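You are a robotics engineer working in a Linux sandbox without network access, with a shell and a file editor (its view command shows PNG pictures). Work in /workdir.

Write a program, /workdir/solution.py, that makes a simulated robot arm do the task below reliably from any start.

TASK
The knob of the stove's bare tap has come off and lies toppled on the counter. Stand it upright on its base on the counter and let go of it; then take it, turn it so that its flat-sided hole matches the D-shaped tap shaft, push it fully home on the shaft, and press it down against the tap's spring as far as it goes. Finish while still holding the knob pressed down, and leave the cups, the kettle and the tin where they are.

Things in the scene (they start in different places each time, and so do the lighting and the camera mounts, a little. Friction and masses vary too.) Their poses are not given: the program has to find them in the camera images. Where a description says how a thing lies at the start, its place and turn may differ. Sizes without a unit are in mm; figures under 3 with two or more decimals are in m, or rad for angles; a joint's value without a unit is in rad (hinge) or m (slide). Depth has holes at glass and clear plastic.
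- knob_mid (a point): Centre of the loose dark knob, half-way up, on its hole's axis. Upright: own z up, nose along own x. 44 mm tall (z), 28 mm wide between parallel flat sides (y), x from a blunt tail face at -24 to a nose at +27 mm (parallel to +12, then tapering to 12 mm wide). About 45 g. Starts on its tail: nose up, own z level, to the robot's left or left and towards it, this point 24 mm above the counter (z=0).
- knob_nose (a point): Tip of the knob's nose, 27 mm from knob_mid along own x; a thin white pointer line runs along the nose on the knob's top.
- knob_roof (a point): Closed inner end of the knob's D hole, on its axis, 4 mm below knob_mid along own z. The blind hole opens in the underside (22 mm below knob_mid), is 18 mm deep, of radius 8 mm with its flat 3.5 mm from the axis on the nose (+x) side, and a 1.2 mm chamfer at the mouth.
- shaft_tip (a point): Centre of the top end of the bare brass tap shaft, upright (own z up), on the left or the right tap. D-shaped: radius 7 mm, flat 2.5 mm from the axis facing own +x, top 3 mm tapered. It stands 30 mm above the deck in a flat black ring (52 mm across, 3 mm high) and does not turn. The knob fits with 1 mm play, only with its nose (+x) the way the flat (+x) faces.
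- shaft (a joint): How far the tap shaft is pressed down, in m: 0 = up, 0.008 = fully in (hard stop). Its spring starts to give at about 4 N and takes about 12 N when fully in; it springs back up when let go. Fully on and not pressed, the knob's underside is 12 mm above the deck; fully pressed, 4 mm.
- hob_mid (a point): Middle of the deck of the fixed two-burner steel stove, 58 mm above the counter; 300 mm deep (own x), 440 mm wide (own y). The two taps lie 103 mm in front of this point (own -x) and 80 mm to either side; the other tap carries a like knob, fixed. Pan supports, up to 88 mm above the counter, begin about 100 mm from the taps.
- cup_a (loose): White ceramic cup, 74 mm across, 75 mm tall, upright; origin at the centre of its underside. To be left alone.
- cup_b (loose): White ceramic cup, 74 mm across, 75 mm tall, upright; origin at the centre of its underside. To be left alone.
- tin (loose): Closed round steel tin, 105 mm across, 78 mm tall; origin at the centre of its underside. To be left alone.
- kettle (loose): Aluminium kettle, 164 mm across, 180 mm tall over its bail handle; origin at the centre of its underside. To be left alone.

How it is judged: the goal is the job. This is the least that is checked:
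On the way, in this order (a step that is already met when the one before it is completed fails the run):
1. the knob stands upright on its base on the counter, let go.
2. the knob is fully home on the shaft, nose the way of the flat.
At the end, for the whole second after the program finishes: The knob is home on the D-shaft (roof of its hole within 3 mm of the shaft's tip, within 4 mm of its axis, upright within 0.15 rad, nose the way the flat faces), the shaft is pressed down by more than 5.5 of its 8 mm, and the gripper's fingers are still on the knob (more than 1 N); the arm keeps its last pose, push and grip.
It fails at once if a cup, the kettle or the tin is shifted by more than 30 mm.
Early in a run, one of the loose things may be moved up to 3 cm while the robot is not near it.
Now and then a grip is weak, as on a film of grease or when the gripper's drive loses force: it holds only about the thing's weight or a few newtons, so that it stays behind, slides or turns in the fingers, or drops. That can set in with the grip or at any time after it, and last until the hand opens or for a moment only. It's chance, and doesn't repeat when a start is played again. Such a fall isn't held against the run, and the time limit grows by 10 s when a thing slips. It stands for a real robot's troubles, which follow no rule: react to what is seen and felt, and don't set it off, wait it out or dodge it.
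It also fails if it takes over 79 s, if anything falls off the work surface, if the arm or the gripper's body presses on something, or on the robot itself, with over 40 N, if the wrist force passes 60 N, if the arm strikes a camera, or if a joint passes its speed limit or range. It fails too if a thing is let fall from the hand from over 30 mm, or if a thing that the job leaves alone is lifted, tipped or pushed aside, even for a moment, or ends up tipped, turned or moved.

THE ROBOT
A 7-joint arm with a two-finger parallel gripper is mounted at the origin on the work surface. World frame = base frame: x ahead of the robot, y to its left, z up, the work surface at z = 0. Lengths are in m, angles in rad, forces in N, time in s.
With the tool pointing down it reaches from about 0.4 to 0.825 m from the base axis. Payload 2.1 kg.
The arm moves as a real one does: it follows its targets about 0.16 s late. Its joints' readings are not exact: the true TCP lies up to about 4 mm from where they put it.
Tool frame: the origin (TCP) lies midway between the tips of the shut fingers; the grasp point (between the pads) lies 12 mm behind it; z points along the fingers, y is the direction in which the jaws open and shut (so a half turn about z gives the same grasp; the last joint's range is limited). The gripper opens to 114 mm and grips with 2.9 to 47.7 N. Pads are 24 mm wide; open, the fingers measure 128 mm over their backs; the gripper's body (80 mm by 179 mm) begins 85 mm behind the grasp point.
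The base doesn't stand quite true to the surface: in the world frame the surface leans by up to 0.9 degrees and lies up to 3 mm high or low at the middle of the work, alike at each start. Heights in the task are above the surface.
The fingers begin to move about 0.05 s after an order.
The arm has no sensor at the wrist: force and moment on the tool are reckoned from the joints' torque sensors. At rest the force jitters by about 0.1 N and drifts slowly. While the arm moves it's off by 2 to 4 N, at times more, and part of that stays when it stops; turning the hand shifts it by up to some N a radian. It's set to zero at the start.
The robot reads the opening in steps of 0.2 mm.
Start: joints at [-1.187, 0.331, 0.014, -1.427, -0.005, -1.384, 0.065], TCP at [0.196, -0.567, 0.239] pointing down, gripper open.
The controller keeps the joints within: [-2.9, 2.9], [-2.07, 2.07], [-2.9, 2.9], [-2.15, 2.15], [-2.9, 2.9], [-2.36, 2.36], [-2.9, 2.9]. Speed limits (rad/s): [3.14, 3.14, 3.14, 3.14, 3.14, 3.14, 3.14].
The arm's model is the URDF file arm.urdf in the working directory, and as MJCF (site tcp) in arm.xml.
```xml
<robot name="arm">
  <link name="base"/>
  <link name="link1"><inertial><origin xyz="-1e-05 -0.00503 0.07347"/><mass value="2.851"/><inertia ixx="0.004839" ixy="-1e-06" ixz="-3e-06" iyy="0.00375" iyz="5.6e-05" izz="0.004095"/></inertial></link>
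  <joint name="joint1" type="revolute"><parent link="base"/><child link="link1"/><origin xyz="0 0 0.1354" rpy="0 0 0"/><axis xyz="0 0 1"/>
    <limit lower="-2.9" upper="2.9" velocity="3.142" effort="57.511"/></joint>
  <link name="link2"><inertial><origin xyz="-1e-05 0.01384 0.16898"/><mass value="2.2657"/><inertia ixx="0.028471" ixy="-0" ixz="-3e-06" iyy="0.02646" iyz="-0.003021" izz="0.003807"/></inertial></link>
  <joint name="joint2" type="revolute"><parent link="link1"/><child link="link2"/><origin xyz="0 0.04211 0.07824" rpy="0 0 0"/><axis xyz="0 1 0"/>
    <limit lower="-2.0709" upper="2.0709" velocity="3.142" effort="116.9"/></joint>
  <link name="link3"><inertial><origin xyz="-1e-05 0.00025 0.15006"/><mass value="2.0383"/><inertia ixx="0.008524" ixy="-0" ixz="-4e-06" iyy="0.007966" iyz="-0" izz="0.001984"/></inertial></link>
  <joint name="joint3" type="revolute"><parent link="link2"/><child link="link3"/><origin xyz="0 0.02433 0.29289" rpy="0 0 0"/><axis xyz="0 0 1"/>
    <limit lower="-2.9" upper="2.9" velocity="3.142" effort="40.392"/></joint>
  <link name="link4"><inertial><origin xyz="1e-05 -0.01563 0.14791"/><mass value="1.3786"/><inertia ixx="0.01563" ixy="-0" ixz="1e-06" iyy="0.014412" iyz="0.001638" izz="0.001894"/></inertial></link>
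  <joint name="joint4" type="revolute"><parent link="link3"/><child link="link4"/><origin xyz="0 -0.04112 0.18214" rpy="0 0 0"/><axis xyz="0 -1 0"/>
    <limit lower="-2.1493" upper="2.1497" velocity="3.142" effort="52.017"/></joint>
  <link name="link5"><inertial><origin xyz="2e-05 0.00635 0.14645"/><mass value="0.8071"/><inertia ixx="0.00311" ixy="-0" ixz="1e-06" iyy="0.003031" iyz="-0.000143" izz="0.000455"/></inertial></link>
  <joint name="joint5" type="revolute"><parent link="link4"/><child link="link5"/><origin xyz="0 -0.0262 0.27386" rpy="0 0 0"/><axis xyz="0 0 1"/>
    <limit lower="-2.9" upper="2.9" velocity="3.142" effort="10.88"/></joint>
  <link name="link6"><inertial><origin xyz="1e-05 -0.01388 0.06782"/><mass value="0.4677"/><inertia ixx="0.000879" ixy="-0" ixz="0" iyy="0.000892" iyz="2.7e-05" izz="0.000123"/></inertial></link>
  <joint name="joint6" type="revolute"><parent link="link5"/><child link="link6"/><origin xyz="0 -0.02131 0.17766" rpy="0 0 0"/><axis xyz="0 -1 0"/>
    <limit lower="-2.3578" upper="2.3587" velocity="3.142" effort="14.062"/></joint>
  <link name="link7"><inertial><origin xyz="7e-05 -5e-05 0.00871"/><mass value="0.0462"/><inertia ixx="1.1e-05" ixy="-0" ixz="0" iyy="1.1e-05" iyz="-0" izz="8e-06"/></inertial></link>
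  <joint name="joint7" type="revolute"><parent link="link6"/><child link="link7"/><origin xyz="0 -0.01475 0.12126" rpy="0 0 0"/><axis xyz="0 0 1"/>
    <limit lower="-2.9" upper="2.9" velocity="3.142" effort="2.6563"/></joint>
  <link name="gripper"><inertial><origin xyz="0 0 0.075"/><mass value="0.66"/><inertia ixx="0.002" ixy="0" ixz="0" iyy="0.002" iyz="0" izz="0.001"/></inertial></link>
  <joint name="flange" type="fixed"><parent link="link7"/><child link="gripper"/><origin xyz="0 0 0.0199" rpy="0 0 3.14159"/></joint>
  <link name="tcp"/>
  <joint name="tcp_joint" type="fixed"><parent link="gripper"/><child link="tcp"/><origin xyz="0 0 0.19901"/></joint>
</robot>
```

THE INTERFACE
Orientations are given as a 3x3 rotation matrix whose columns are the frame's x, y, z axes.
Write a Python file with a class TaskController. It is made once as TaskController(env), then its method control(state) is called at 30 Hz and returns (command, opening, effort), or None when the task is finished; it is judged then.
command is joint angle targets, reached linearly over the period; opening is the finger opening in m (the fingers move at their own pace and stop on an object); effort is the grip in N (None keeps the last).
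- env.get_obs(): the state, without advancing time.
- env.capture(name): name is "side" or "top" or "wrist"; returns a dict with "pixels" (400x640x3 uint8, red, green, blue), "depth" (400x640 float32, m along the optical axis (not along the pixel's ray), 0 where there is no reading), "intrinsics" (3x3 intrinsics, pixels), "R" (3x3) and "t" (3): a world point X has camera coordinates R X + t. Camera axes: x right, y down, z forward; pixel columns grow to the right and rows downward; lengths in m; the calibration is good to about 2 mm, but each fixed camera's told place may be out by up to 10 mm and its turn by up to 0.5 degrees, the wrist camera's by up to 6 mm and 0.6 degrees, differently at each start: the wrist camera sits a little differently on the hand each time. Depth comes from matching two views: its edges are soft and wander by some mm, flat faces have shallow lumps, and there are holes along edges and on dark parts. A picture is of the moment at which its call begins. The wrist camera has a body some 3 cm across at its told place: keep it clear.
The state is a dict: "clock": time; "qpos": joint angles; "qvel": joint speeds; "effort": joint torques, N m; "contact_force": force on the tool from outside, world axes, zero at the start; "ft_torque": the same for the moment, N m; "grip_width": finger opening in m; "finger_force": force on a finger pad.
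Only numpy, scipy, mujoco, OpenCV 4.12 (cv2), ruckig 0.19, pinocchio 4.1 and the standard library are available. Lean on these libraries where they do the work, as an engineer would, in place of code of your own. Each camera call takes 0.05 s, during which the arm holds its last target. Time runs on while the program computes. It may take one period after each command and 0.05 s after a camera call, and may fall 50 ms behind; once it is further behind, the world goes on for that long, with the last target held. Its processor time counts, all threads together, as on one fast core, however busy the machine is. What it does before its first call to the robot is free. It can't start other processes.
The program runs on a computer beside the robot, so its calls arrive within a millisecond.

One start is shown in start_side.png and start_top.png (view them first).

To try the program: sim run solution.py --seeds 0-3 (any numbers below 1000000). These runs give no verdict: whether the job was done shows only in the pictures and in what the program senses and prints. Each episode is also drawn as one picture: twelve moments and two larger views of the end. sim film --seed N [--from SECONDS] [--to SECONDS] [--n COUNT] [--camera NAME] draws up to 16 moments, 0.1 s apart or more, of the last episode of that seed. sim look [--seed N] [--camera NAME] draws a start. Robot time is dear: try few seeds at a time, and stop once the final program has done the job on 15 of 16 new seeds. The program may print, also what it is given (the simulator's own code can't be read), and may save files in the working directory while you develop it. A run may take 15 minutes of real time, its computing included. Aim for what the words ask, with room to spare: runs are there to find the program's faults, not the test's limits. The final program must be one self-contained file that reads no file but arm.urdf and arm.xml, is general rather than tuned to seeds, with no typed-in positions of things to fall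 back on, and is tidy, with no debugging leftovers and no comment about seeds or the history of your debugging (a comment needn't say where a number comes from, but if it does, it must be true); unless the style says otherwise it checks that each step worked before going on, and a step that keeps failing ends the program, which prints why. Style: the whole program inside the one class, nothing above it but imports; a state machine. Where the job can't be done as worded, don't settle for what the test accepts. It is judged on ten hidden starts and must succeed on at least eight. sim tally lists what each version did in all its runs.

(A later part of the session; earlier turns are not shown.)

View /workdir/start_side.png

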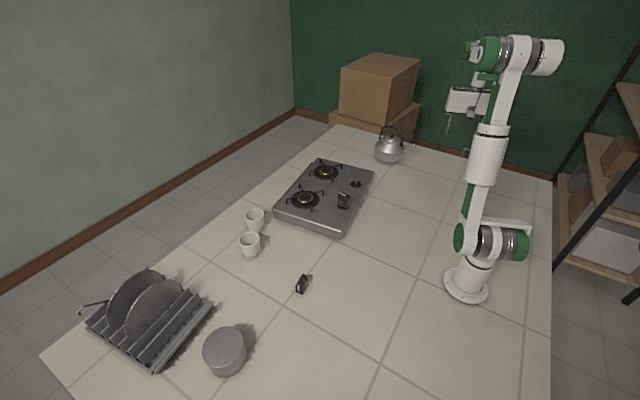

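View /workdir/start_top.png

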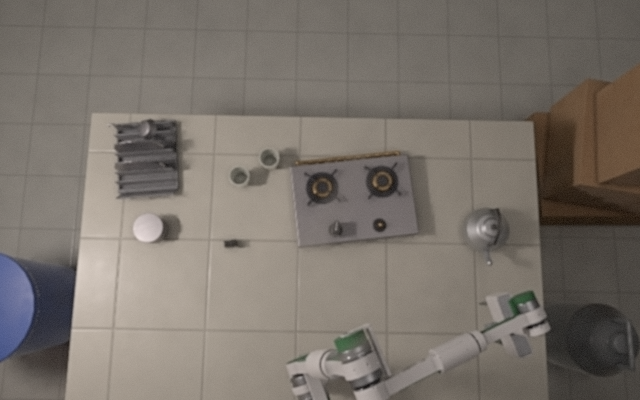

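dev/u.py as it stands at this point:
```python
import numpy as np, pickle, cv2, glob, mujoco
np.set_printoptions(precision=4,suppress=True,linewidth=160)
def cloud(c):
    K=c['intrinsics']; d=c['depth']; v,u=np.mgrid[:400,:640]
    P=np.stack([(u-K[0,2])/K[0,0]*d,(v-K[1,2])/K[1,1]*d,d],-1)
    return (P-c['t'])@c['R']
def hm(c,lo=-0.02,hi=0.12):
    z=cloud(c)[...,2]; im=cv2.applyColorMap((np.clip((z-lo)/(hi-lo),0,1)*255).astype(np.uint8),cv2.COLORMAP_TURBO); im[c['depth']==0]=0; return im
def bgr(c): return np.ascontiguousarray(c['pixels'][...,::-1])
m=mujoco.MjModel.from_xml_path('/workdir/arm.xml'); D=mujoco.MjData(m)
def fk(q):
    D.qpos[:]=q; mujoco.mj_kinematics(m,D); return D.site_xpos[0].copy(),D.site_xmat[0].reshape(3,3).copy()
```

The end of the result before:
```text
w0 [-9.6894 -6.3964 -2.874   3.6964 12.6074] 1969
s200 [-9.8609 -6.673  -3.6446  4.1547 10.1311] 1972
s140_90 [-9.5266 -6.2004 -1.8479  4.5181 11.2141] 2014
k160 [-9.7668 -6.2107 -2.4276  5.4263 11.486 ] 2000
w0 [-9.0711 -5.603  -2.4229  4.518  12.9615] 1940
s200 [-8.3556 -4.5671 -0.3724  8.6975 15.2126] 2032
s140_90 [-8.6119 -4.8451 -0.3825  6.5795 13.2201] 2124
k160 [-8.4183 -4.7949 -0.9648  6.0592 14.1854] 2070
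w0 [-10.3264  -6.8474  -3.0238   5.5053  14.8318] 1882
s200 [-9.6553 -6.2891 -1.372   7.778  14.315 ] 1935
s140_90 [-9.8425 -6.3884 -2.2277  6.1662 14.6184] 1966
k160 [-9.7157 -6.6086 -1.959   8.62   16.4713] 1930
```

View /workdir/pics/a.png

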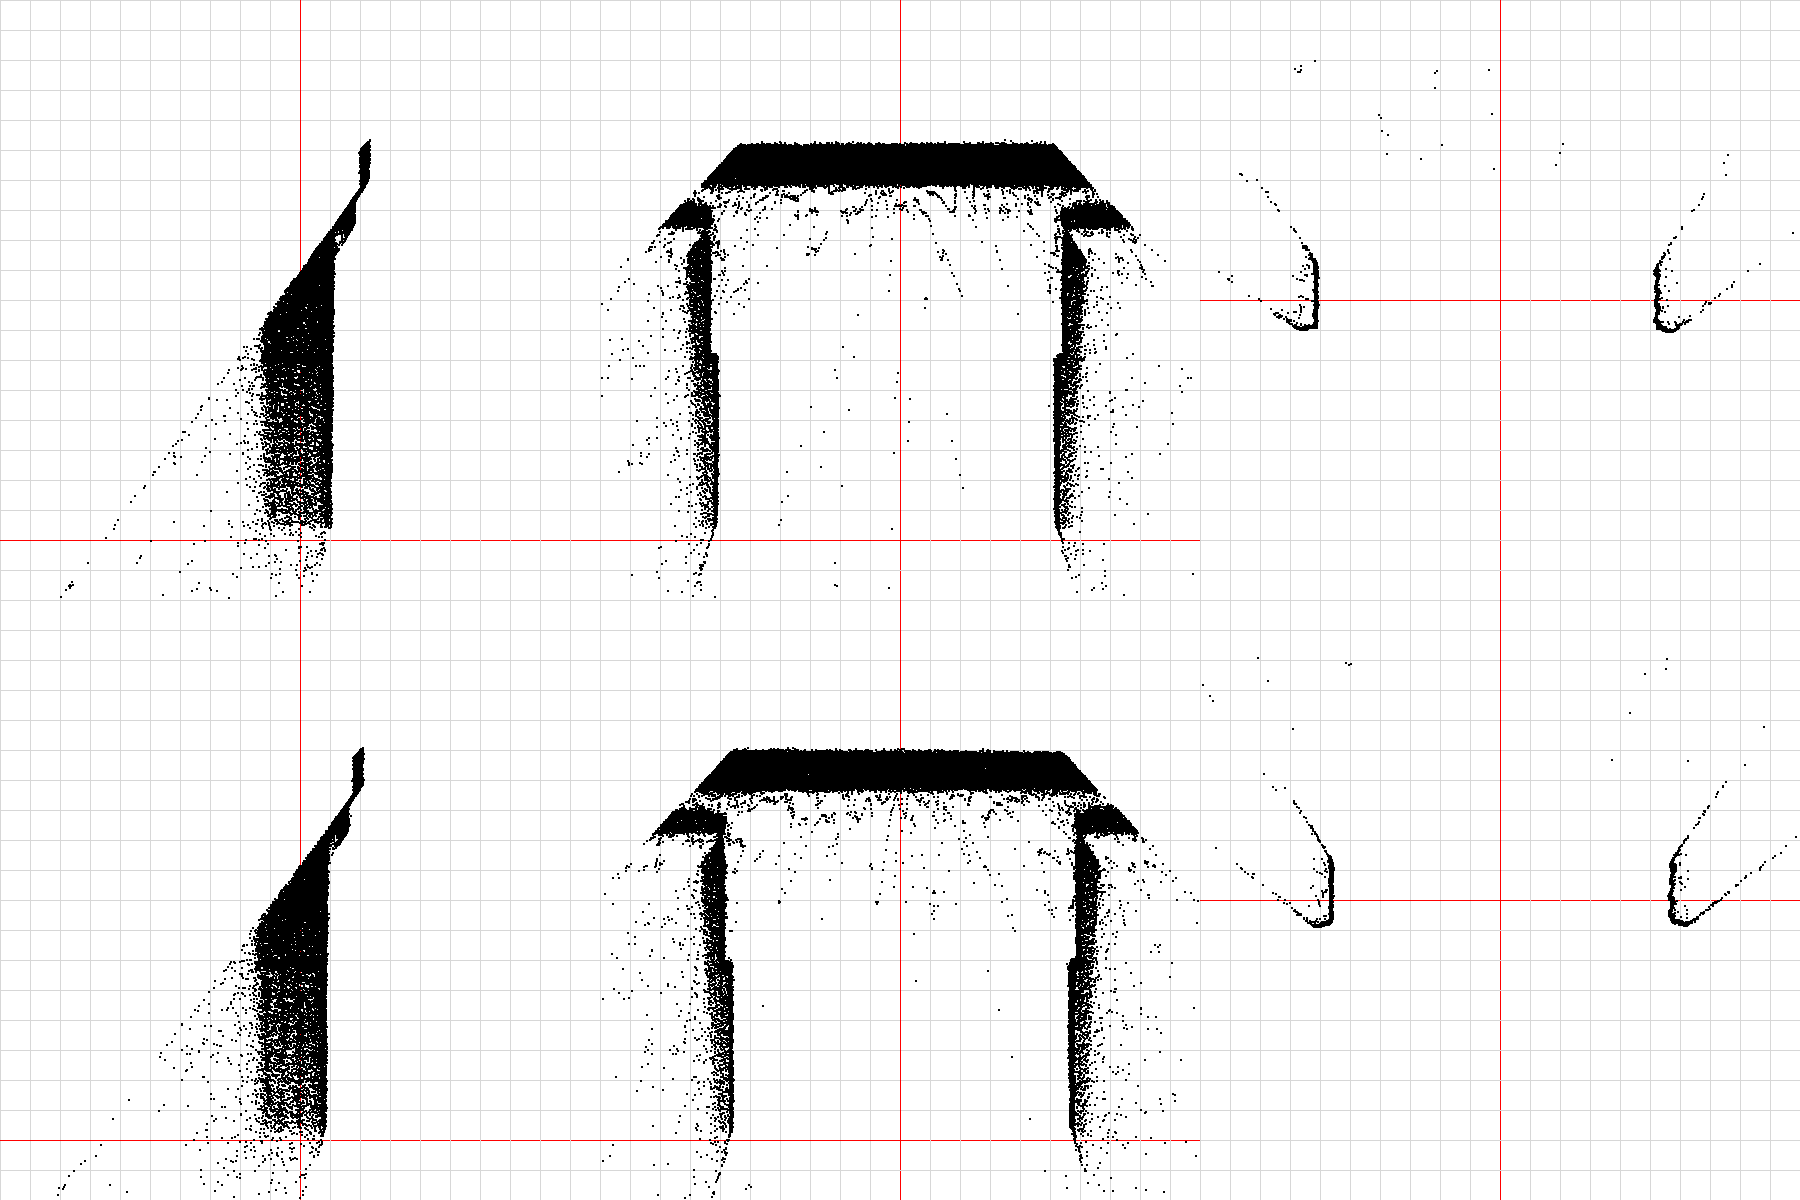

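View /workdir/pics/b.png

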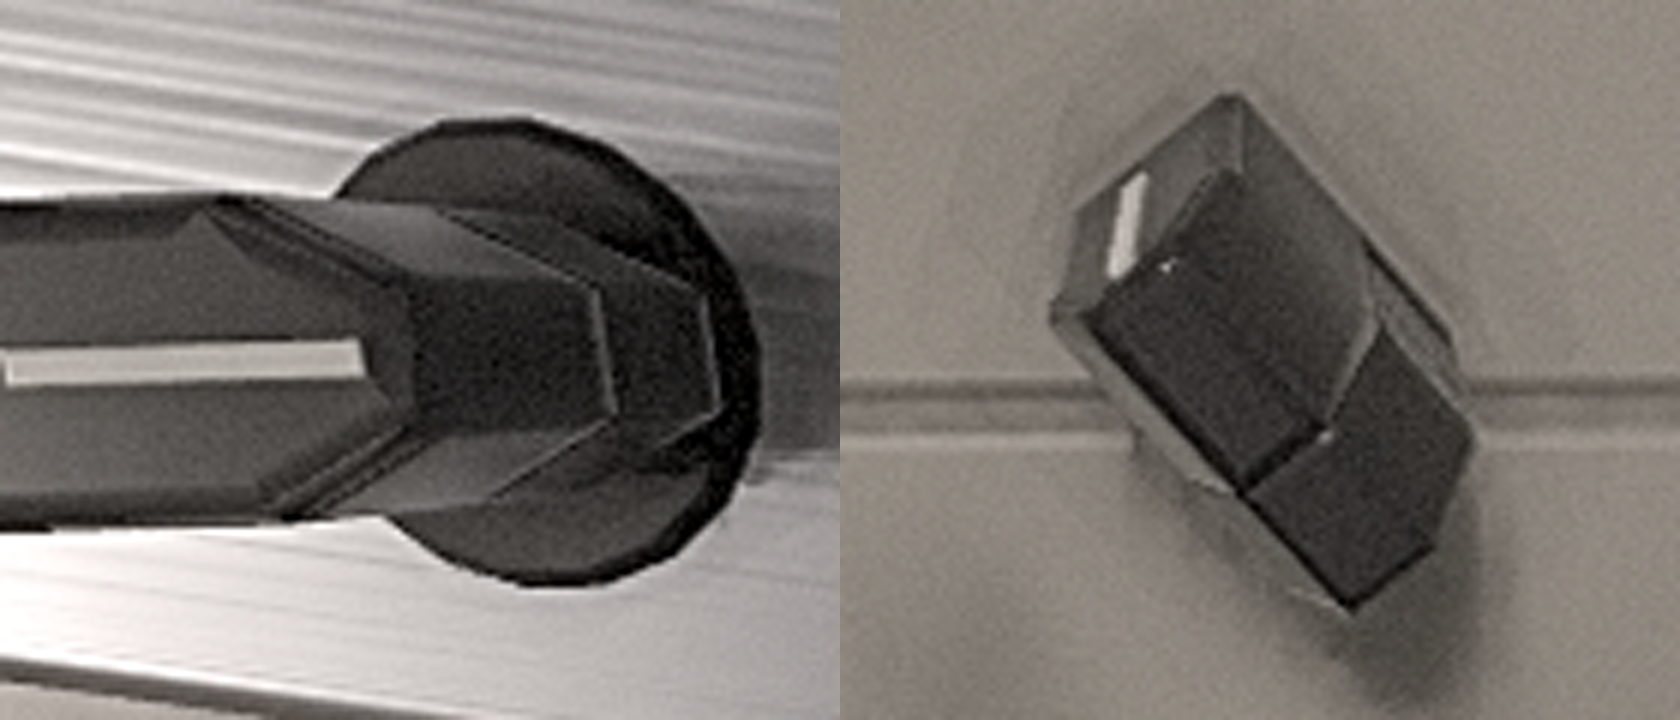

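```bash
cd /workdir; cat > solution.py <<'E'
import itertools
from types import SimpleNamespace

import cv2
import mujoco
import numpy as np
from scipy import ndimage
from scipy.optimize import least_squares, minimize
from scipy.spatial import ConvexHull
from scipy.spatial.transform import Rotation


class TaskController:
    """Stands a toppled stove knob up, then fits it on its D-shaft and holds it pressed.

    Every state is a generator method: it yields once per control period and returns the
    name of the next state. Frames are 4x4 matrices. A hand "pose" is the vector
    (x, y, z, yaw, pitch, roll) of the TCP; with all angles zero the hand points down.
    """

    DT = 1 / 30
    EX, EY, EZ = np.eye(3)
    POINT_DOWN = np.diag([1.0, -1.0, -1.0])
    HALF_TURN_X = np.diag([1.0, -1.0, -1.0, 1.0])

    # Knob, in its own frame.
    KNOB_OUTLINE = np.array([[-24, -14], [12, -14], [27, -6], [27, 6], [12, 14], [-24, 14]]) * 1e-3
    KNOB_HALF_HEIGHT = 0.022
    KNOB_BEVEL = 0.0015
    KNOB_RADIUS = 0.037
    HOLE_DEPTH = 0.018

    # Stove.
    DECK_HEIGHT = 0.058
    DECK_HALF = np.array([0.150, 0.220])
    TAPS = np.array([[-0.103, 0.080], [-0.103, -0.080]])
    RING_RADIUS, RING_HEIGHT = 0.026, 0.003
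    SHAFT_HEIGHT, SHAFT_TRAVEL = 0.030, 0.008
    TIP_RADIUS, TIP_FLAT = 0.0058, 0.0016

    # Hand. Boxes are (centre, half size) in the tool frame: body, camera, wrist.
    PAD_DEPTH = 0.012
    FULL_OPENING, JAW_ROOM = 0.114, 0.036
    SEEN_FINGERTIP = -0.0065
    HAND_BOXES = np.array([[[0, 0, -0.145], [0.040, 0.090, 0.048]],
                           [[0.055, 0, -0.185], [0.030, 0.025, 0.025]],
                           [[0, 0, -0.295], [0.055, 0.055, 0.105]]])
    GRIP_FORCE, PRESS_FORCE = 40.0, 18.0
    MAX_TILT = np.radians(63)

    MAX_TRIES = 6

    def __init__(self, env):
        self.env = env
        self.model = mujoco.MjModel.from_xml_path("arm.xml")
        self.data = mujoco.MjData(self.model)
        self.joint_limit = np.abs(self.model.jnt_range).min(axis=1) - 0.02

        outline = self.KNOB_OUTLINE
        inset = outline - np.sign(outline) * self.KNOB_BEVEL
        top = self.KNOB_HALF_HEIGHT
        rims = ((outline, -top), (outline, top - self.KNOB_BEVEL), (inset, top))
        self.corners = np.array([[x, y, z] for rim, z in rims for x, y in rim])
        self.faces = np.unique(ConvexHull(self.corners).equations.round(6), axis=0)
#@INIT

#@STATES
    # ------------------------------------------------------------------ seeing: general

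    def look(self, camera="wrist"):
        """Take a picture and return it with its camera frame and a world point per pixel."""
        self.obs = self.env.get_obs()
        return self.develop(self.env.capture(camera), camera == "wrist")

    def develop(self, shot, on_hand):
        tool = self.forward(self.obs["qpos"])
        camera = np.linalg.inv(self.frame(shot["R"], shot["t"]))
        if on_hand:
            if self.mount is None:
                self.mount = np.linalg.inv(tool) @ camera
            camera = tool @ self.mount
        K, depth = shot["intrinsics"], shot["depth"]
        rows, cols = np.indices(depth.shape)
        local = np.dstack([(cols - K[0, 2]) / K[0, 0] * depth, (rows - K[1, 2]) / K[1, 1] * depth, depth])
        points = self.apply(camera, local)
        valid = depth > 0
        hand = np.zeros_like(valid)
        if on_hand:
            x, y, z = np.moveaxis(self.apply(self.mount, local), -1, 0)
            beside = np.abs(y) - self.obs["grip_width"] / 2
            finger = (z < 0.002) & (np.abs(x) < 0.016) & (beside > -0.002) & (beside < 0.02)
            hand = cv2.dilate((valid & (finger | (z < -0.075))).astype(np.uint8), np.ones((5, 5))) > 0
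        colour = shot["pixels"].astype(np.float32)
        return SimpleNamespace(K=K, camera=camera, tool=tool, points=points, depth=depth, hand=hand,
                               valid=valid & ~hand, colour=colour, grey=colour.mean(axis=2))

    def project(self, view, points):
        pixel = self.apply(np.linalg.inv(view.camera), points) @ view.K.T
        return pixel[..., :2] / pixel[..., 2:]

    @staticmethod
    def sample(image, pixels):
        return ndimage.map_coordinates(image, [pixels[..., 1], pixels[..., 0]], order=1, mode="nearest")

    @staticmethod
    def fit_plane(points, level):
        """Coefficients (a, b, c) of the plane z = a x + b y + c that most points near `level` lie on."""
        A = np.c_[points[:, :2], np.ones(len(points))]
        error = points[:, 2] - level
        near = np.abs(error) < 0.025
        if near.sum() < 100:
            return None
        error = error - np.median(error[near])
        for band in (0.012, 0.006, 0.003):
            near = np.abs(error) < band
            plane = np.linalg.lstsq(A[near], points[near, 2], rcond=None)[0]
            error = points[:, 2] - A @ plane
        return plane

    def surface_near(self, view, xy, level):
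        points = view.points[::3, ::3][view.valid[::3, ::3]]
        return self.fit_plane(points[np.linalg.norm(points[:, :2] - xy, axis=1) < 0.12], level)

    @staticmethod
    def level(plane, points):
        return points[..., :2] @ plane[:2] + plane[2]

    def normal(self, plane):
        return self.unit(np.r_[-plane[:2], 1.0])

    def on_stove(self, points, margin=0.0):
        local = (points[..., :2] - self.stove[:2, 3]) @ self.stove[:2, :2]
        return (np.abs(local) < self.DECK_HALF + margin).all(axis=-1)

    # ------------------------------------------------------------------ seeing: top camera

    def height_map(self, view):
        """Height of each pixel over the counter; zero outside the area that the arm can reach."""
        x, y, z = np.moveaxis(view.points, -1, 0)
        work = view.valid & (x > 0.15) & (np.hypot(x, y) > 0.25) & (np.hypot(x, y) < 1.15)
        plane = self.fit_plane(view.points[work][::5], 0.0)
        height = np.where(work, z - self.level(plane, view.points), 0.0)
        return cv2.medianBlur(height.astype(np.float32), 3)

    def find_stove(self, view, height):
        """Frame of the deck (x away from the robot), or None."""
        labels, count = ndimage.label((height > 0.03) & (height < 0.13))
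        if count == 0:
            return None
        deck = (labels == 1 + np.bincount(labels.ravel())[1:].argmax()) & view.valid
        deck &= ndimage.binary_opening(np.abs(height - self.DECK_HEIGHT) < 0.015, np.ones((3, 3)))
        if deck.sum() < 500:
            return None
        centre, size, angle = cv2.minAreaRect(view.points[deck][:, :2].astype(np.float32))
        if np.abs(np.sort(size) - 2 * self.DECK_HALF).max() > 0.05:
            return None
        yaw = np.radians(angle) + (np.pi / 2 if size[0] > size[1] else 0.0)
        yaw = (yaw + np.pi / 2) % np.pi - np.pi / 2
        return self.frame(self.turn(self.EZ * yaw), [*centre, self.DECK_HEIGHT])

    def spot_knob(self, view, height):
        """Places of small dark things that are not part of the stove, the likeliest first."""
        labels, _ = ndimage.label(height - self.stove_relief > 0.014)
        bright = np.median(view.grey[(np.abs(height) < 0.01) & (height != 0)])
        found = []
        for index, box in enumerate(ndimage.find_objects(labels), 1):
            blob = (labels[box] == index) & view.valid[box]
            if blob.sum() < 20:
                continue
            points = view.points[box][blob]
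            shade = np.percentile(view.grey[box][blob], 30) / bright
            size = np.ptp(points[:, :2], axis=0).max()
            rise = (height - self.stove_relief)[box][blob].max()
            if size < 0.09 and 0.02 < rise < 0.075 and shade < 0.65:
                found.append((shade, points.mean(axis=0)))
        return [place for _, place in sorted(found, key=lambda item: item[0])]

    # ------------------------------------------------------------------ seeing: shaft

    def measure_shaft(self, view, guess):
        """Frame of the shaft's tip (x out of the flat), or None."""
        plane = self.surface_near(view, guess[:2], guess[2] - self.SHAFT_HEIGHT)
        if plane is None:
            return None
        red, _, blue = np.moveaxis(view.colour, -1, 0)
        points = view.points[view.valid & (red > 1.25 * blue)]
        at_tip = np.abs(points[:, 2] - self.level(plane, points) - self.SHAFT_HEIGHT) < 0.005
        points = points[at_tip & (np.linalg.norm(points[:, :2] - guess[:2], axis=1) < 0.05)]
        if len(points) < 20:
            return None
        centre = np.median(points, axis=0)
        centre[2] = self.level(plane, centre)
        base = self.frame(self.swing(self.EZ, self.normal(plane)), centre)
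        for _ in range(2):
            base = base @ self.frame(p=[*self.ring_offset(view, base), 0.0])
        tip = base @ self.frame(p=self.EZ * self.SHAFT_HEIGHT)
        yaw, match = self.flat_direction(view, tip)
        return tip @ self.frame(self.turn(self.EZ * yaw)) if match > 0.7 else None

    def ring_offset(self, view, base):
        """Where the middle of the black ring lies in the frame `base`, from its outline."""
        angles = np.linspace(0, 2 * np.pi, 90, endpoint=False)
        spokes = np.c_[np.cos(angles), np.sin(angles), 0 * angles]
        radii = self.RING_RADIUS + np.arange(-0.006, 0.006, 0.0001)
        eye = self.apply(np.linalg.inv(base), view.camera[:3, 3])
        far_side = spokes @ eye < self.RING_RADIUS
        grid = spokes[:, None] * radii[:, None] + (far_side * self.RING_HEIGHT)[:, None, None] * self.EZ
        profile = self.sample(view.grey, self.project(view, self.apply(base, grid)))
        slope = ndimage.gaussian_filter1d(np.log(profile + 20), 5, axis=1, order=1)
        rim = spokes[:, :2] * radii[slope.argmax(axis=1), None]
        fit = least_squares(lambda c: np.linalg.norm(rim - c[:2], axis=1) - c[2], [0, 0, self.RING_RADIUS],
                            loss="cauchy", f_scale=0.0004, x_scale=0.001)
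        return fit.x[:2]

    def flat_direction(self, view, tip):
        """Turn of the D that best matches the bright brass end face, and how well it matches."""
        x, y = np.mgrid[-0.009:0.009:49j, -0.009:0.009:49j].reshape(2, -1)
        pixels = self.project(view, self.apply(tip, np.c_[x, y, 0 * x]))
        brass = self.sample(view.colour[..., 0] + view.colour[..., 1] - view.colour[..., 2], pixels)
        brass = self.unit(brass - brass.mean())

        def mismatch(guess):
            yaw, u, v = guess[0], x - guess[1] * 0.005, y - guess[2] * 0.005
            outside = np.maximum(np.hypot(u, v) - self.TIP_RADIUS, u * np.cos(yaw) + v * np.sin(yaw) - self.TIP_FLAT)
            shape = -np.tanh(outside / 0.0006)
            return -self.unit(shape - shape.mean()) @ brass

        start = min(([yaw, 0.0, 0.0] for yaw in np.arange(-np.pi, np.pi, 0.1)), key=mismatch)
        best = minimize(mismatch, start, method="BFGS", options={"gtol": 1e-3})
        return best.x[0], -best.fun

    def fingertip_depth(self, view):
        """Tool z at which the camera sees the open fingers end."""
        x, y, z = np.moveaxis(self.apply(np.linalg.inv(view.tool), view.points), -1, 0)
        beside = np.abs(np.abs(y) - self.obs["grip_width"] / 2)
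        finger = (view.depth > 0) & (np.abs(x) < 0.025) & (beside < 0.015) & (np.abs(z + 0.015) < 0.03)
        finger = ndimage.binary_erosion(ndimage.binary_closing(finger), iterations=2) & finger
        return np.percentile(z[finger], 98)

    # ------------------------------------------------------------------ seeing: knob

    def knob_distance(self, view, knob, points):
        """Signed distance of points from the knob's visible surface, and the normals there."""
        inverse = np.linalg.inv(knob)
        normals, offsets = self.faces[:, :3], self.faces[:, 3]
        distance = self.apply(inverse, points) @ normals.T + offsets
        hidden = normals @ self.apply(inverse, view.camera[:3, 3]) + offsets < 0
        distance[(distance < 0) & hidden] = -1.0
        face = distance.argmax(axis=1)
        return distance[np.arange(len(points)), face], normals[face] @ knob[:3, :3].T

    def outline_error(self, view, knob):
        """Points on the knob's outline, their normals, and how far out the picture has that edge."""
        corners = self.apply(knob, self.corners)
        ring = corners[ConvexHull(self.project(view, corners)).vertices]
        points, normals = [], []
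        for a, b in zip(ring, np.roll(ring, -1, axis=0)):
            normal = self.unit(np.cross(a - view.camera[:3, 3], b - a))
            share = np.linspace(0, 1, int(np.linalg.norm(b - a) / 0.002) + 2)[1:-1]
            points += [a + s * (b - a) for s in share]
            normals += [normal * np.sign(normal @ (a - knob[:3, 3]))] * len(share)
        points, normals = np.array(points), np.array(normals)
        steps = np.arange(-0.003, 0.003, 0.0001)
        pixels = self.project(view, points[:, None] + steps[:, None] * normals[:, None])
        slope = ndimage.gaussian_filter1d(self.sample(view.grey, pixels), 4, axis=1, order=1)
        clear = (slope.max(axis=1) > 1.0) & ~self.sample(view.hand.view(np.uint8), pixels).any(axis=1)
        return points[clear], normals[clear], steps[slope.argmax(axis=1)][clear]

    def fit_knob(self, view, points, knob, shifts, turns, fine=False):
        """Slide the knob along `shifts` and turn it about `turns` until it fits the depth points
        and, if `fine`, the outline in the colour picture too."""
        shifts, turns = np.reshape(shifts, (-1, 3)), np.reshape(turns, (-1, 3))
        points = points[::1 + len(points) // (600 if fine else 150)]
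        for scale in (0.002, 0.001, 0.001, 0.001) if fine else np.geomspace(0.01, 0.0015, 9):
            error, normals = self.knob_distance(view, knob, points)
            where, weight = points, 1 / (1 + (error / scale) ** 2)
            if fine:
                edge, edge_normals, edge_error = self.outline_error(view, knob)
                where, normals, error = np.r_[where, edge], np.r_[normals, edge_normals], np.r_[error, edge_error]
                weight = np.r_[weight, 8 / (1 + (2 * edge_error / scale) ** 2)]
            lever = np.cross(where - knob[:3, 3], normals) / self.KNOB_RADIUS
            J = np.c_[normals @ shifts.T, lever @ turns.T]
            step = np.linalg.solve(J.T * weight @ J + 0.5 * np.eye(J.shape[1]), J.T @ (weight * error))
            knob = self.frame(self.turn(step[len(shifts):] @ turns / self.KNOB_RADIUS) @ knob[:3, :3],
                              knob[:3, 3] + step[:len(shifts)] @ shifts)
        return knob

    def knob_match(self, view, points, knob):
        """Share of `points` on the knob, times the share of its silhouette that the depth confirms."""
        mask = np.zeros(view.valid.shape, np.uint8)
        hull = cv2.convexHull(self.project(view, self.apply(knob, self.corners)).round().astype(np.int32))
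        cv2.fillConvexPoly(mask, hull, 1)
        covered = view.points[(mask > 0) & view.valid]
        if len(covered) < 50:
            return 0.0
        return np.prod([np.mean(np.abs(self.knob_distance(view, knob, p[::3])[0]) < 0.0025)
                        for p in (points, covered)])

    def pointer_seen(self, view, knob):
        """Whether the white line shows on the face taken to be the knob's top."""
        x, y = np.mgrid[0.004:0.018:8j, -0.007:0.007:29j]
        top = self.apply(knob, np.dstack([x, y, np.full_like(x, self.KNOB_HALF_HEIGHT)]))
        grey = self.sample(view.grey, self.project(view, top))
        return np.median(grey.max(axis=1) / np.median(grey, axis=1)) > 1.4

    def facing(self, view, knob):
        """Cosine between the knob's own z and the direction to the camera."""
        return self.unit(view.camera[:3, 3] - knob[:3, 3]) @ knob[:3, 2]

    def knob_blobs(self, view, guess):
        """Point sets of the knob-sized dark things near `guess`, the nearest first."""
        plane = self.surface_near(view, guess[:2], self.support_level(guess))
        if plane is None:
            return None, []
        step = self.on_stove(view.points, 0.02) * 1.0 - self.on_stove(guess)
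        height = view.points[..., 2] - self.level(plane, view.points) - step * self.DECK_HEIGHT
        raised = (view.valid & (height > 0.007)).astype(np.uint8)
        raised = cv2.morphologyEx(raised, cv2.MORPH_CLOSE, np.ones((3, 3)))
        width = int(0.014 * view.K[0, 0] / (view.camera[2, 3] - guess[2])) | 1
        core = cv2.morphologyEx(raised, cv2.MORPH_OPEN, cv2.getStructuringElement(cv2.MORPH_ELLIPSE, (width, width)))
        labels, _ = ndimage.label(core)
        blobs = []
        for index, box in enumerate(ndimage.find_objects(labels), 1):
            blob = (labels[box] == index) & view.valid[box] & (height[box] > 0.007)
            points = view.points[box][blob]
            if len(points) < 150 or np.ptp(points[:, :2], axis=0).max() > 0.13:
                continue
            middle = np.median(points, axis=0)
            if np.linalg.norm(middle[:2] - self.other_tap[:2]) > 0.03 and np.median(height[box][blob]) < 0.08:
                blobs.append((np.linalg.norm(middle[:2] - guess[:2]), points))
        return plane, [points for _, points in sorted(blobs, key=lambda item: item[0])]

    def measure_loose_knob(self, view, guess):
        """Frame of the knob lying near `guess`, on whichever face, or None."""
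        plane, blobs = self.knob_blobs(view, guess)
        for points in blobs[:3]:
            up = self.normal(plane)
            peak = np.r_[np.median(points[:, :2], axis=0), np.percentile(points[:, 2], 95)]
            fits = []
            for axis, yaw in itertools.product((self.EX, self.EY, self.EZ), np.arange(8) * np.pi / 4):
                start = self.frame(self.turn(up * yaw) @ self.swing(axis, up), peak - up * self.extent(axis))
                fits.append(self.fit_knob(view, points, start, np.eye(3), up))
            knob = max(fits, key=lambda fit: self.knob_match(view, points, fit))
            if self.knob_match(view, points, knob) < 0.75:
                fits = [self.fit_knob(view, points, fit, np.eye(3), np.eye(3)) for fit in fits]
                knob = max(fits, key=lambda fit: self.knob_match(view, points, fit))
            if self.facing(view, knob) < 0:
                knob = knob @ self.HALF_TURN_X
            if not self.pointer_seen(view, knob):
                knob = knob @ self.HALF_TURN_X
            lies_flat = np.abs(up @ knob[:3, :3]).max() > 0.9995
            knob = self.fit_knob(view, points, knob, np.eye(3), up if lies_flat else np.eye(3), fine=True)
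            if self.knob_match(view, points, knob) > 0.55:
                return knob
        return None

    def measure_held_knob(self, view):
        """Frame of the knob between the pads, in the tool frame, or None."""
        points = view.points[view.valid]
        x, y, z = self.apply(np.linalg.inv(view.tool), points).T
        between = (np.abs(y) < self.obs["grip_width"] / 2 - 0.002) & (np.hypot(x, z + self.PAD_DEPTH) < 0.06)
        points = points[between]
        points = points[points[:, 2] > self.support_level(points) + 0.008]
        if len(points) < 150:
            return None
        across, jaw, along = view.tool[:3, :3].T
        expected = view.tool @ self.in_hand
        knob = self.fit_knob(view, points, expected, [across, jaw, along], jaw)
        if self.knob_match(view, points, knob) < 0.75:
            middle = np.median(points, axis=0) + 0.015 * view.camera[:3, 2]
            middle -= jaw * (jaw @ (middle - expected[:3, 3]))
            starts = [self.frame(self.turn(jaw * angle) @ expected[:3, :3], middle) for angle in np.arange(-4, 5) * 0.4]
            fits = [knob] + [self.fit_knob(view, points, start, [across, along], jaw) for start in starts]
            knob = max(fits, key=lambda fit: self.knob_match(view, points, fit))
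        knob = self.fit_knob(view, points, knob, [across, jaw, along], jaw, fine=True)
        return np.linalg.inv(view.tool) @ knob if self.knob_match(view, points, knob) > 0.5 else None

    def support_level(self, points):
        return self.counter_level + self.on_stove(points) * self.DECK_HEIGHT

    def extent(self, axis):
        """How far the knob reaches from its middle along an axis of its own."""
        return (self.corners @ axis).max()

    # ------------------------------------------------------------------ geometry

    @staticmethod
    def frame(R=np.eye(3), p=(0.0, 0.0, 0.0)):
        T = np.eye(4)
        T[:3, :3], T[:3, 3] = R, p
        return T

    @staticmethod
    def apply(T, points):
        return points @ T[:3, :3].T + T[:3, 3]

    @staticmethod
    def unit(vector):
        return vector / (np.linalg.norm(vector) + 1e-12)

    @staticmethod
    def turn(rotation_vector):
        return cv2.Rodrigues(np.asarray(rotation_vector, float))[0]

    def swing(self, a, b):
        """The smallest rotation that takes direction a to direction b."""
        axis = np.cross(a, b)
        return self.turn(self.unit(axis) * np.arctan2(np.linalg.norm(axis), a @ b))

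    def forward(self, q):
        self.data.qpos[:] = q
        mujoco.mj_kinematics(self.model, self.data)
        site = self.data.site("tcp")
        return self.frame(site.xmat.reshape(3, 3), site.xpos)
E
cat > dev/t1.py <<'E'
from u import *
import sys,os,time; sys.path.insert(0,'/workdir'); os.chdir('/workdir')
from solution import TaskController as TC
def draw(s,v,knob,w=55,S=440):
    u0,v0=s.project(v,knob[:3,3]).astype(int); im=np.pad(v.colour[...,::-1],((w,w),(w,w),(0,0)))[v0:v0+2*w,u0:u0+2*w]
    im=cv2.resize(np.clip(im*1.4,0,255).astype(np.uint8),(S,S),interpolation=cv2.INTER_CUBIC); k=S/2/w
    f=lambda X:((s.project(v,s.apply(knob,X))-[u0-w,v0-w]+.5)*k-.5).round().astype(np.int32)
    cv2.polylines(im,[cv2.convexHull(f(s.corners))],True,(0,255,0),1); cv2.polylines(im,[f(s.corners[12:])],True,(0,0,255),1); return im
if __name__=='__main__':
  rows=[]
  for f in sorted(glob.glob('data/p1_*')):
    caps,log=pickle.load(open(f,'rb')); C={c['tag']:c for c in caps}
    s=TC(None); s.mount=None; s.counter_level=0.002
    def V(t): s.obs=C[t]['st']; return s.develop(C[t],t not in('top','side'))
    v=V('top'); h=s.height_map(v); s.stove=s.find_stove(v,h); s.stove_relief=np.where(s.on_stove(v.points,.03),h,0); kn=s.spot_knob(v,h); print(s.stove[:3,3],kn); s.other_tap=np.zeros(3)
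    v=V('w0'); tap=fk(C['s115']['cmd'])[0]; tap[2]=.088
    for t in('s200','s115','s115b','s115off','s140_90','s140_-90'):
        v=V(t); t0=time.time(); T=s.measure_shaft(v,tap); print(t,T[:3,3]*1e3,np.arctan2(T[1,0],T[0,0]).round(3),s.flat_direction(v,T),round(time.time()-t0,3),s.fingertip_depth(v))
    r=[]
    for t in('k160','k75','f28'):
        t0=time.time(); v=V(t); t1=time.time(); T=s.measure_loose_knob(v,kn[0]); t2=time.time()
        if T is None: print(t,None); r.append(np.zeros((440,440,3),np.uint8)); continue
        print(t,T[:3,3]*1e3,T[:3,0],T[:3,2],s.facing(v,T),s.knob_match(v,s.knob_blobs(v,kn[0])[1][0],T),round(t1-t0,3),round(t2-t1,3)); r.append(draw(s,v,T))
    rows.append(np.hstack(r))
  cv2.imwrite('pics/a.png',np.vstack(rows))
E
cd dev; OMP_NUM_THREADS=1 python t1.py
```

View /workdir/pics/a.png

```text
[ 0.5955 -0.135   0.058 ] [array([0.5438, 0.2722, 0.0434])]
s200 [ 506.7456 -242.9648   90.1162] -0.852 (np.float64(-0.0009879163807855339), np.float64(0.927781679329078)) 0.033 -0.007985685486380595
s115 [ 505.633  -243.6104   90.1232] -0.853 (np.float64(-0.002829304576888986), np.float64(0.9321706131310115)) 0.032 -0.007458136090526208
s115b [ 505.6962 -243.5992   90.1924] -0.855 (np.float64(0.0004789420146776324), np.float64(0.9353245666594094)) 0.06 -0.007449620363612088
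s115off [ 505.241  -243.3163   89.8378] -0.83 (np.float64(-0.00112916932841342), np.float64(0.9315236546121847)) 0.033 -0.00750931644691353
s140_90 [ 502.2776 -250.1985   90.2641] -0.86 (np.float64(-0.0013159829341043172), np.float64(0.8948153774822952)) 0.036 -0.007687241400521676
s140_-90 [ 512.1692 -246.3438   90.1521] -0.845 (np.float64(0.0026618340376237865), np.float64(0.9490853666641262)) 0.034 -0.007531832230367019
k160 [569.9263 246.0981  26.7366] [ 0.0127 -0.0008  0.9999] [ 0.1834  0.983  -0.0015] 0.19715966468003776 0.9289176090468498 0.019 0.102
k75 [569.6859 240.2462  26.7942] [0.012  0.0036 0.9999] [ 0.1821  0.9833 -0.0057] 0.3625653759689651 0.9436765983157736 0.02 0.103
f28 [741.6069 189.8495  38.4518] [0.4346 0.8943 0.1062] [ 0.1624  0.0382 -0.986 ] -0.7285882933778071 0.0 0.02 0.31
[ 0.6007 -0.2054  0.058 ] [array([0.5537, 0.3539, 0.0476])]
s200 [ 467.7673 -273.853    88.7523] -1.426 (np.float64(-0.005146675846619119), np.float64(0.8920065283012688)) 0.033 -0.00626852653151619
s115 [ 468.2831 -274.6105   88.7268] -1.45 (np.float64(0.0004478029214786626), np.float64(0.8862970620693323)) 0.034 -0.0059111408049117575
s115b [ 468.3012 -274.6201   88.7718] -1.454 (np.float64(-0.0010443058533166844), np.float64(0.8824133397843067)) 0.032 -0.0058435404433463825
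s115off [ 467.9189 -274.758    88.6188] -1.472 (np.float64(-0.0005985752540005086), np.float64(0.8816054344459235)) 0.033 -0.005908357611187783
s140_90 [ 472.2911 -277.6785   88.6918] -1.462 (np.float64(-0.0013204493654099848), np.float64(0.8572264928100206)) 0.03 -0.006399561042747224
s140_-90 [ 470.8545 -270.8201   88.742 ] -1.458 (np.float64(-0.002781798323284018), np.float64(0.9360918021269723)) 0.033 -0.006336281019594154
k160 [554.8212 361.6562  25.345 ] [0.0067 0.0044 1.    ] [ 0.7785 -0.6277 -0.0025] 0.07864543656208231 0.9326807210947659 0.018 0.094
k75 [558.2556 360.9249  25.4532] [0.005  0.0009 1.    ] [-0.781   0.6246  0.0033] 0.18713756951723454 0.9541331111728224 0.019 0.121
f28 [558.304  360.7837  25.4953] [0.0048 0.001  1.    ] [-0.7763  0.6304  0.0031] 0.18923631561997475 0.9666070568814912 0.019 0.114
[ 0.617  -0.2071  0.058 ] [array([0.5605, 0.4093, 0.0414])]
s200 [ 489.6388 -273.0343   90.3118] -0.669 (np.float64(0.0013140231556704653), np.float64(0.9403368752236535)) 0.039 -0.008155638120850146
s115 [ 490.0444 -274.7444   90.531 ] -0.677 (np.float64(-0.002324324757493402), np.float64(0.9334307833419244)) 0.04 -0.007867617943996218
s115b [ 490.0683 -274.7319   90.5672] -0.676 (np.float64(-0.002135847433570497), np.float64(0.9317445481434012)) 0.039 -0.007821057870470922
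s115off [ 489.8333 -274.4618   90.3192] -0.661 (np.float64(-0.0010452606813935305), np.float64(0.9263017416737102)) 0.037 -0.008031314819556502
s140_90 [ 493.1023 -276.9351   90.5711] -0.644 (np.float64(0.0008431986495397946), np.float64(0.9078053168346201)) 0.036 -0.00818921953903928
s140_-90 [ 492.0161 -271.4295   90.3493] -0.69 (np.float64(0.0007437078411220808), np.float64(0.9620809029700361)) 0.04 -0.0081597990757313
k160 [551.7752 387.9376  27.3503] [ 0.0147 -0.0056  0.9999] [-0.6371  0.7707  0.0136] 0.016636482897007504 0.9150534926604983 0.022 0.111
k75 [555.4581 386.6091  27.7626] [0.0175 0.0034 0.9998] [-0.6376  0.7703  0.0085] 0.2835606446644988 0.9540453599329604 0.023 0.12
f28 [555.6956 386.3279  27.8218] [0.0174 0.0034 0.9998] [ 0.651  -0.759  -0.0087] -0.28072444601975277 0.9743734026331049 0.021 0.114
```

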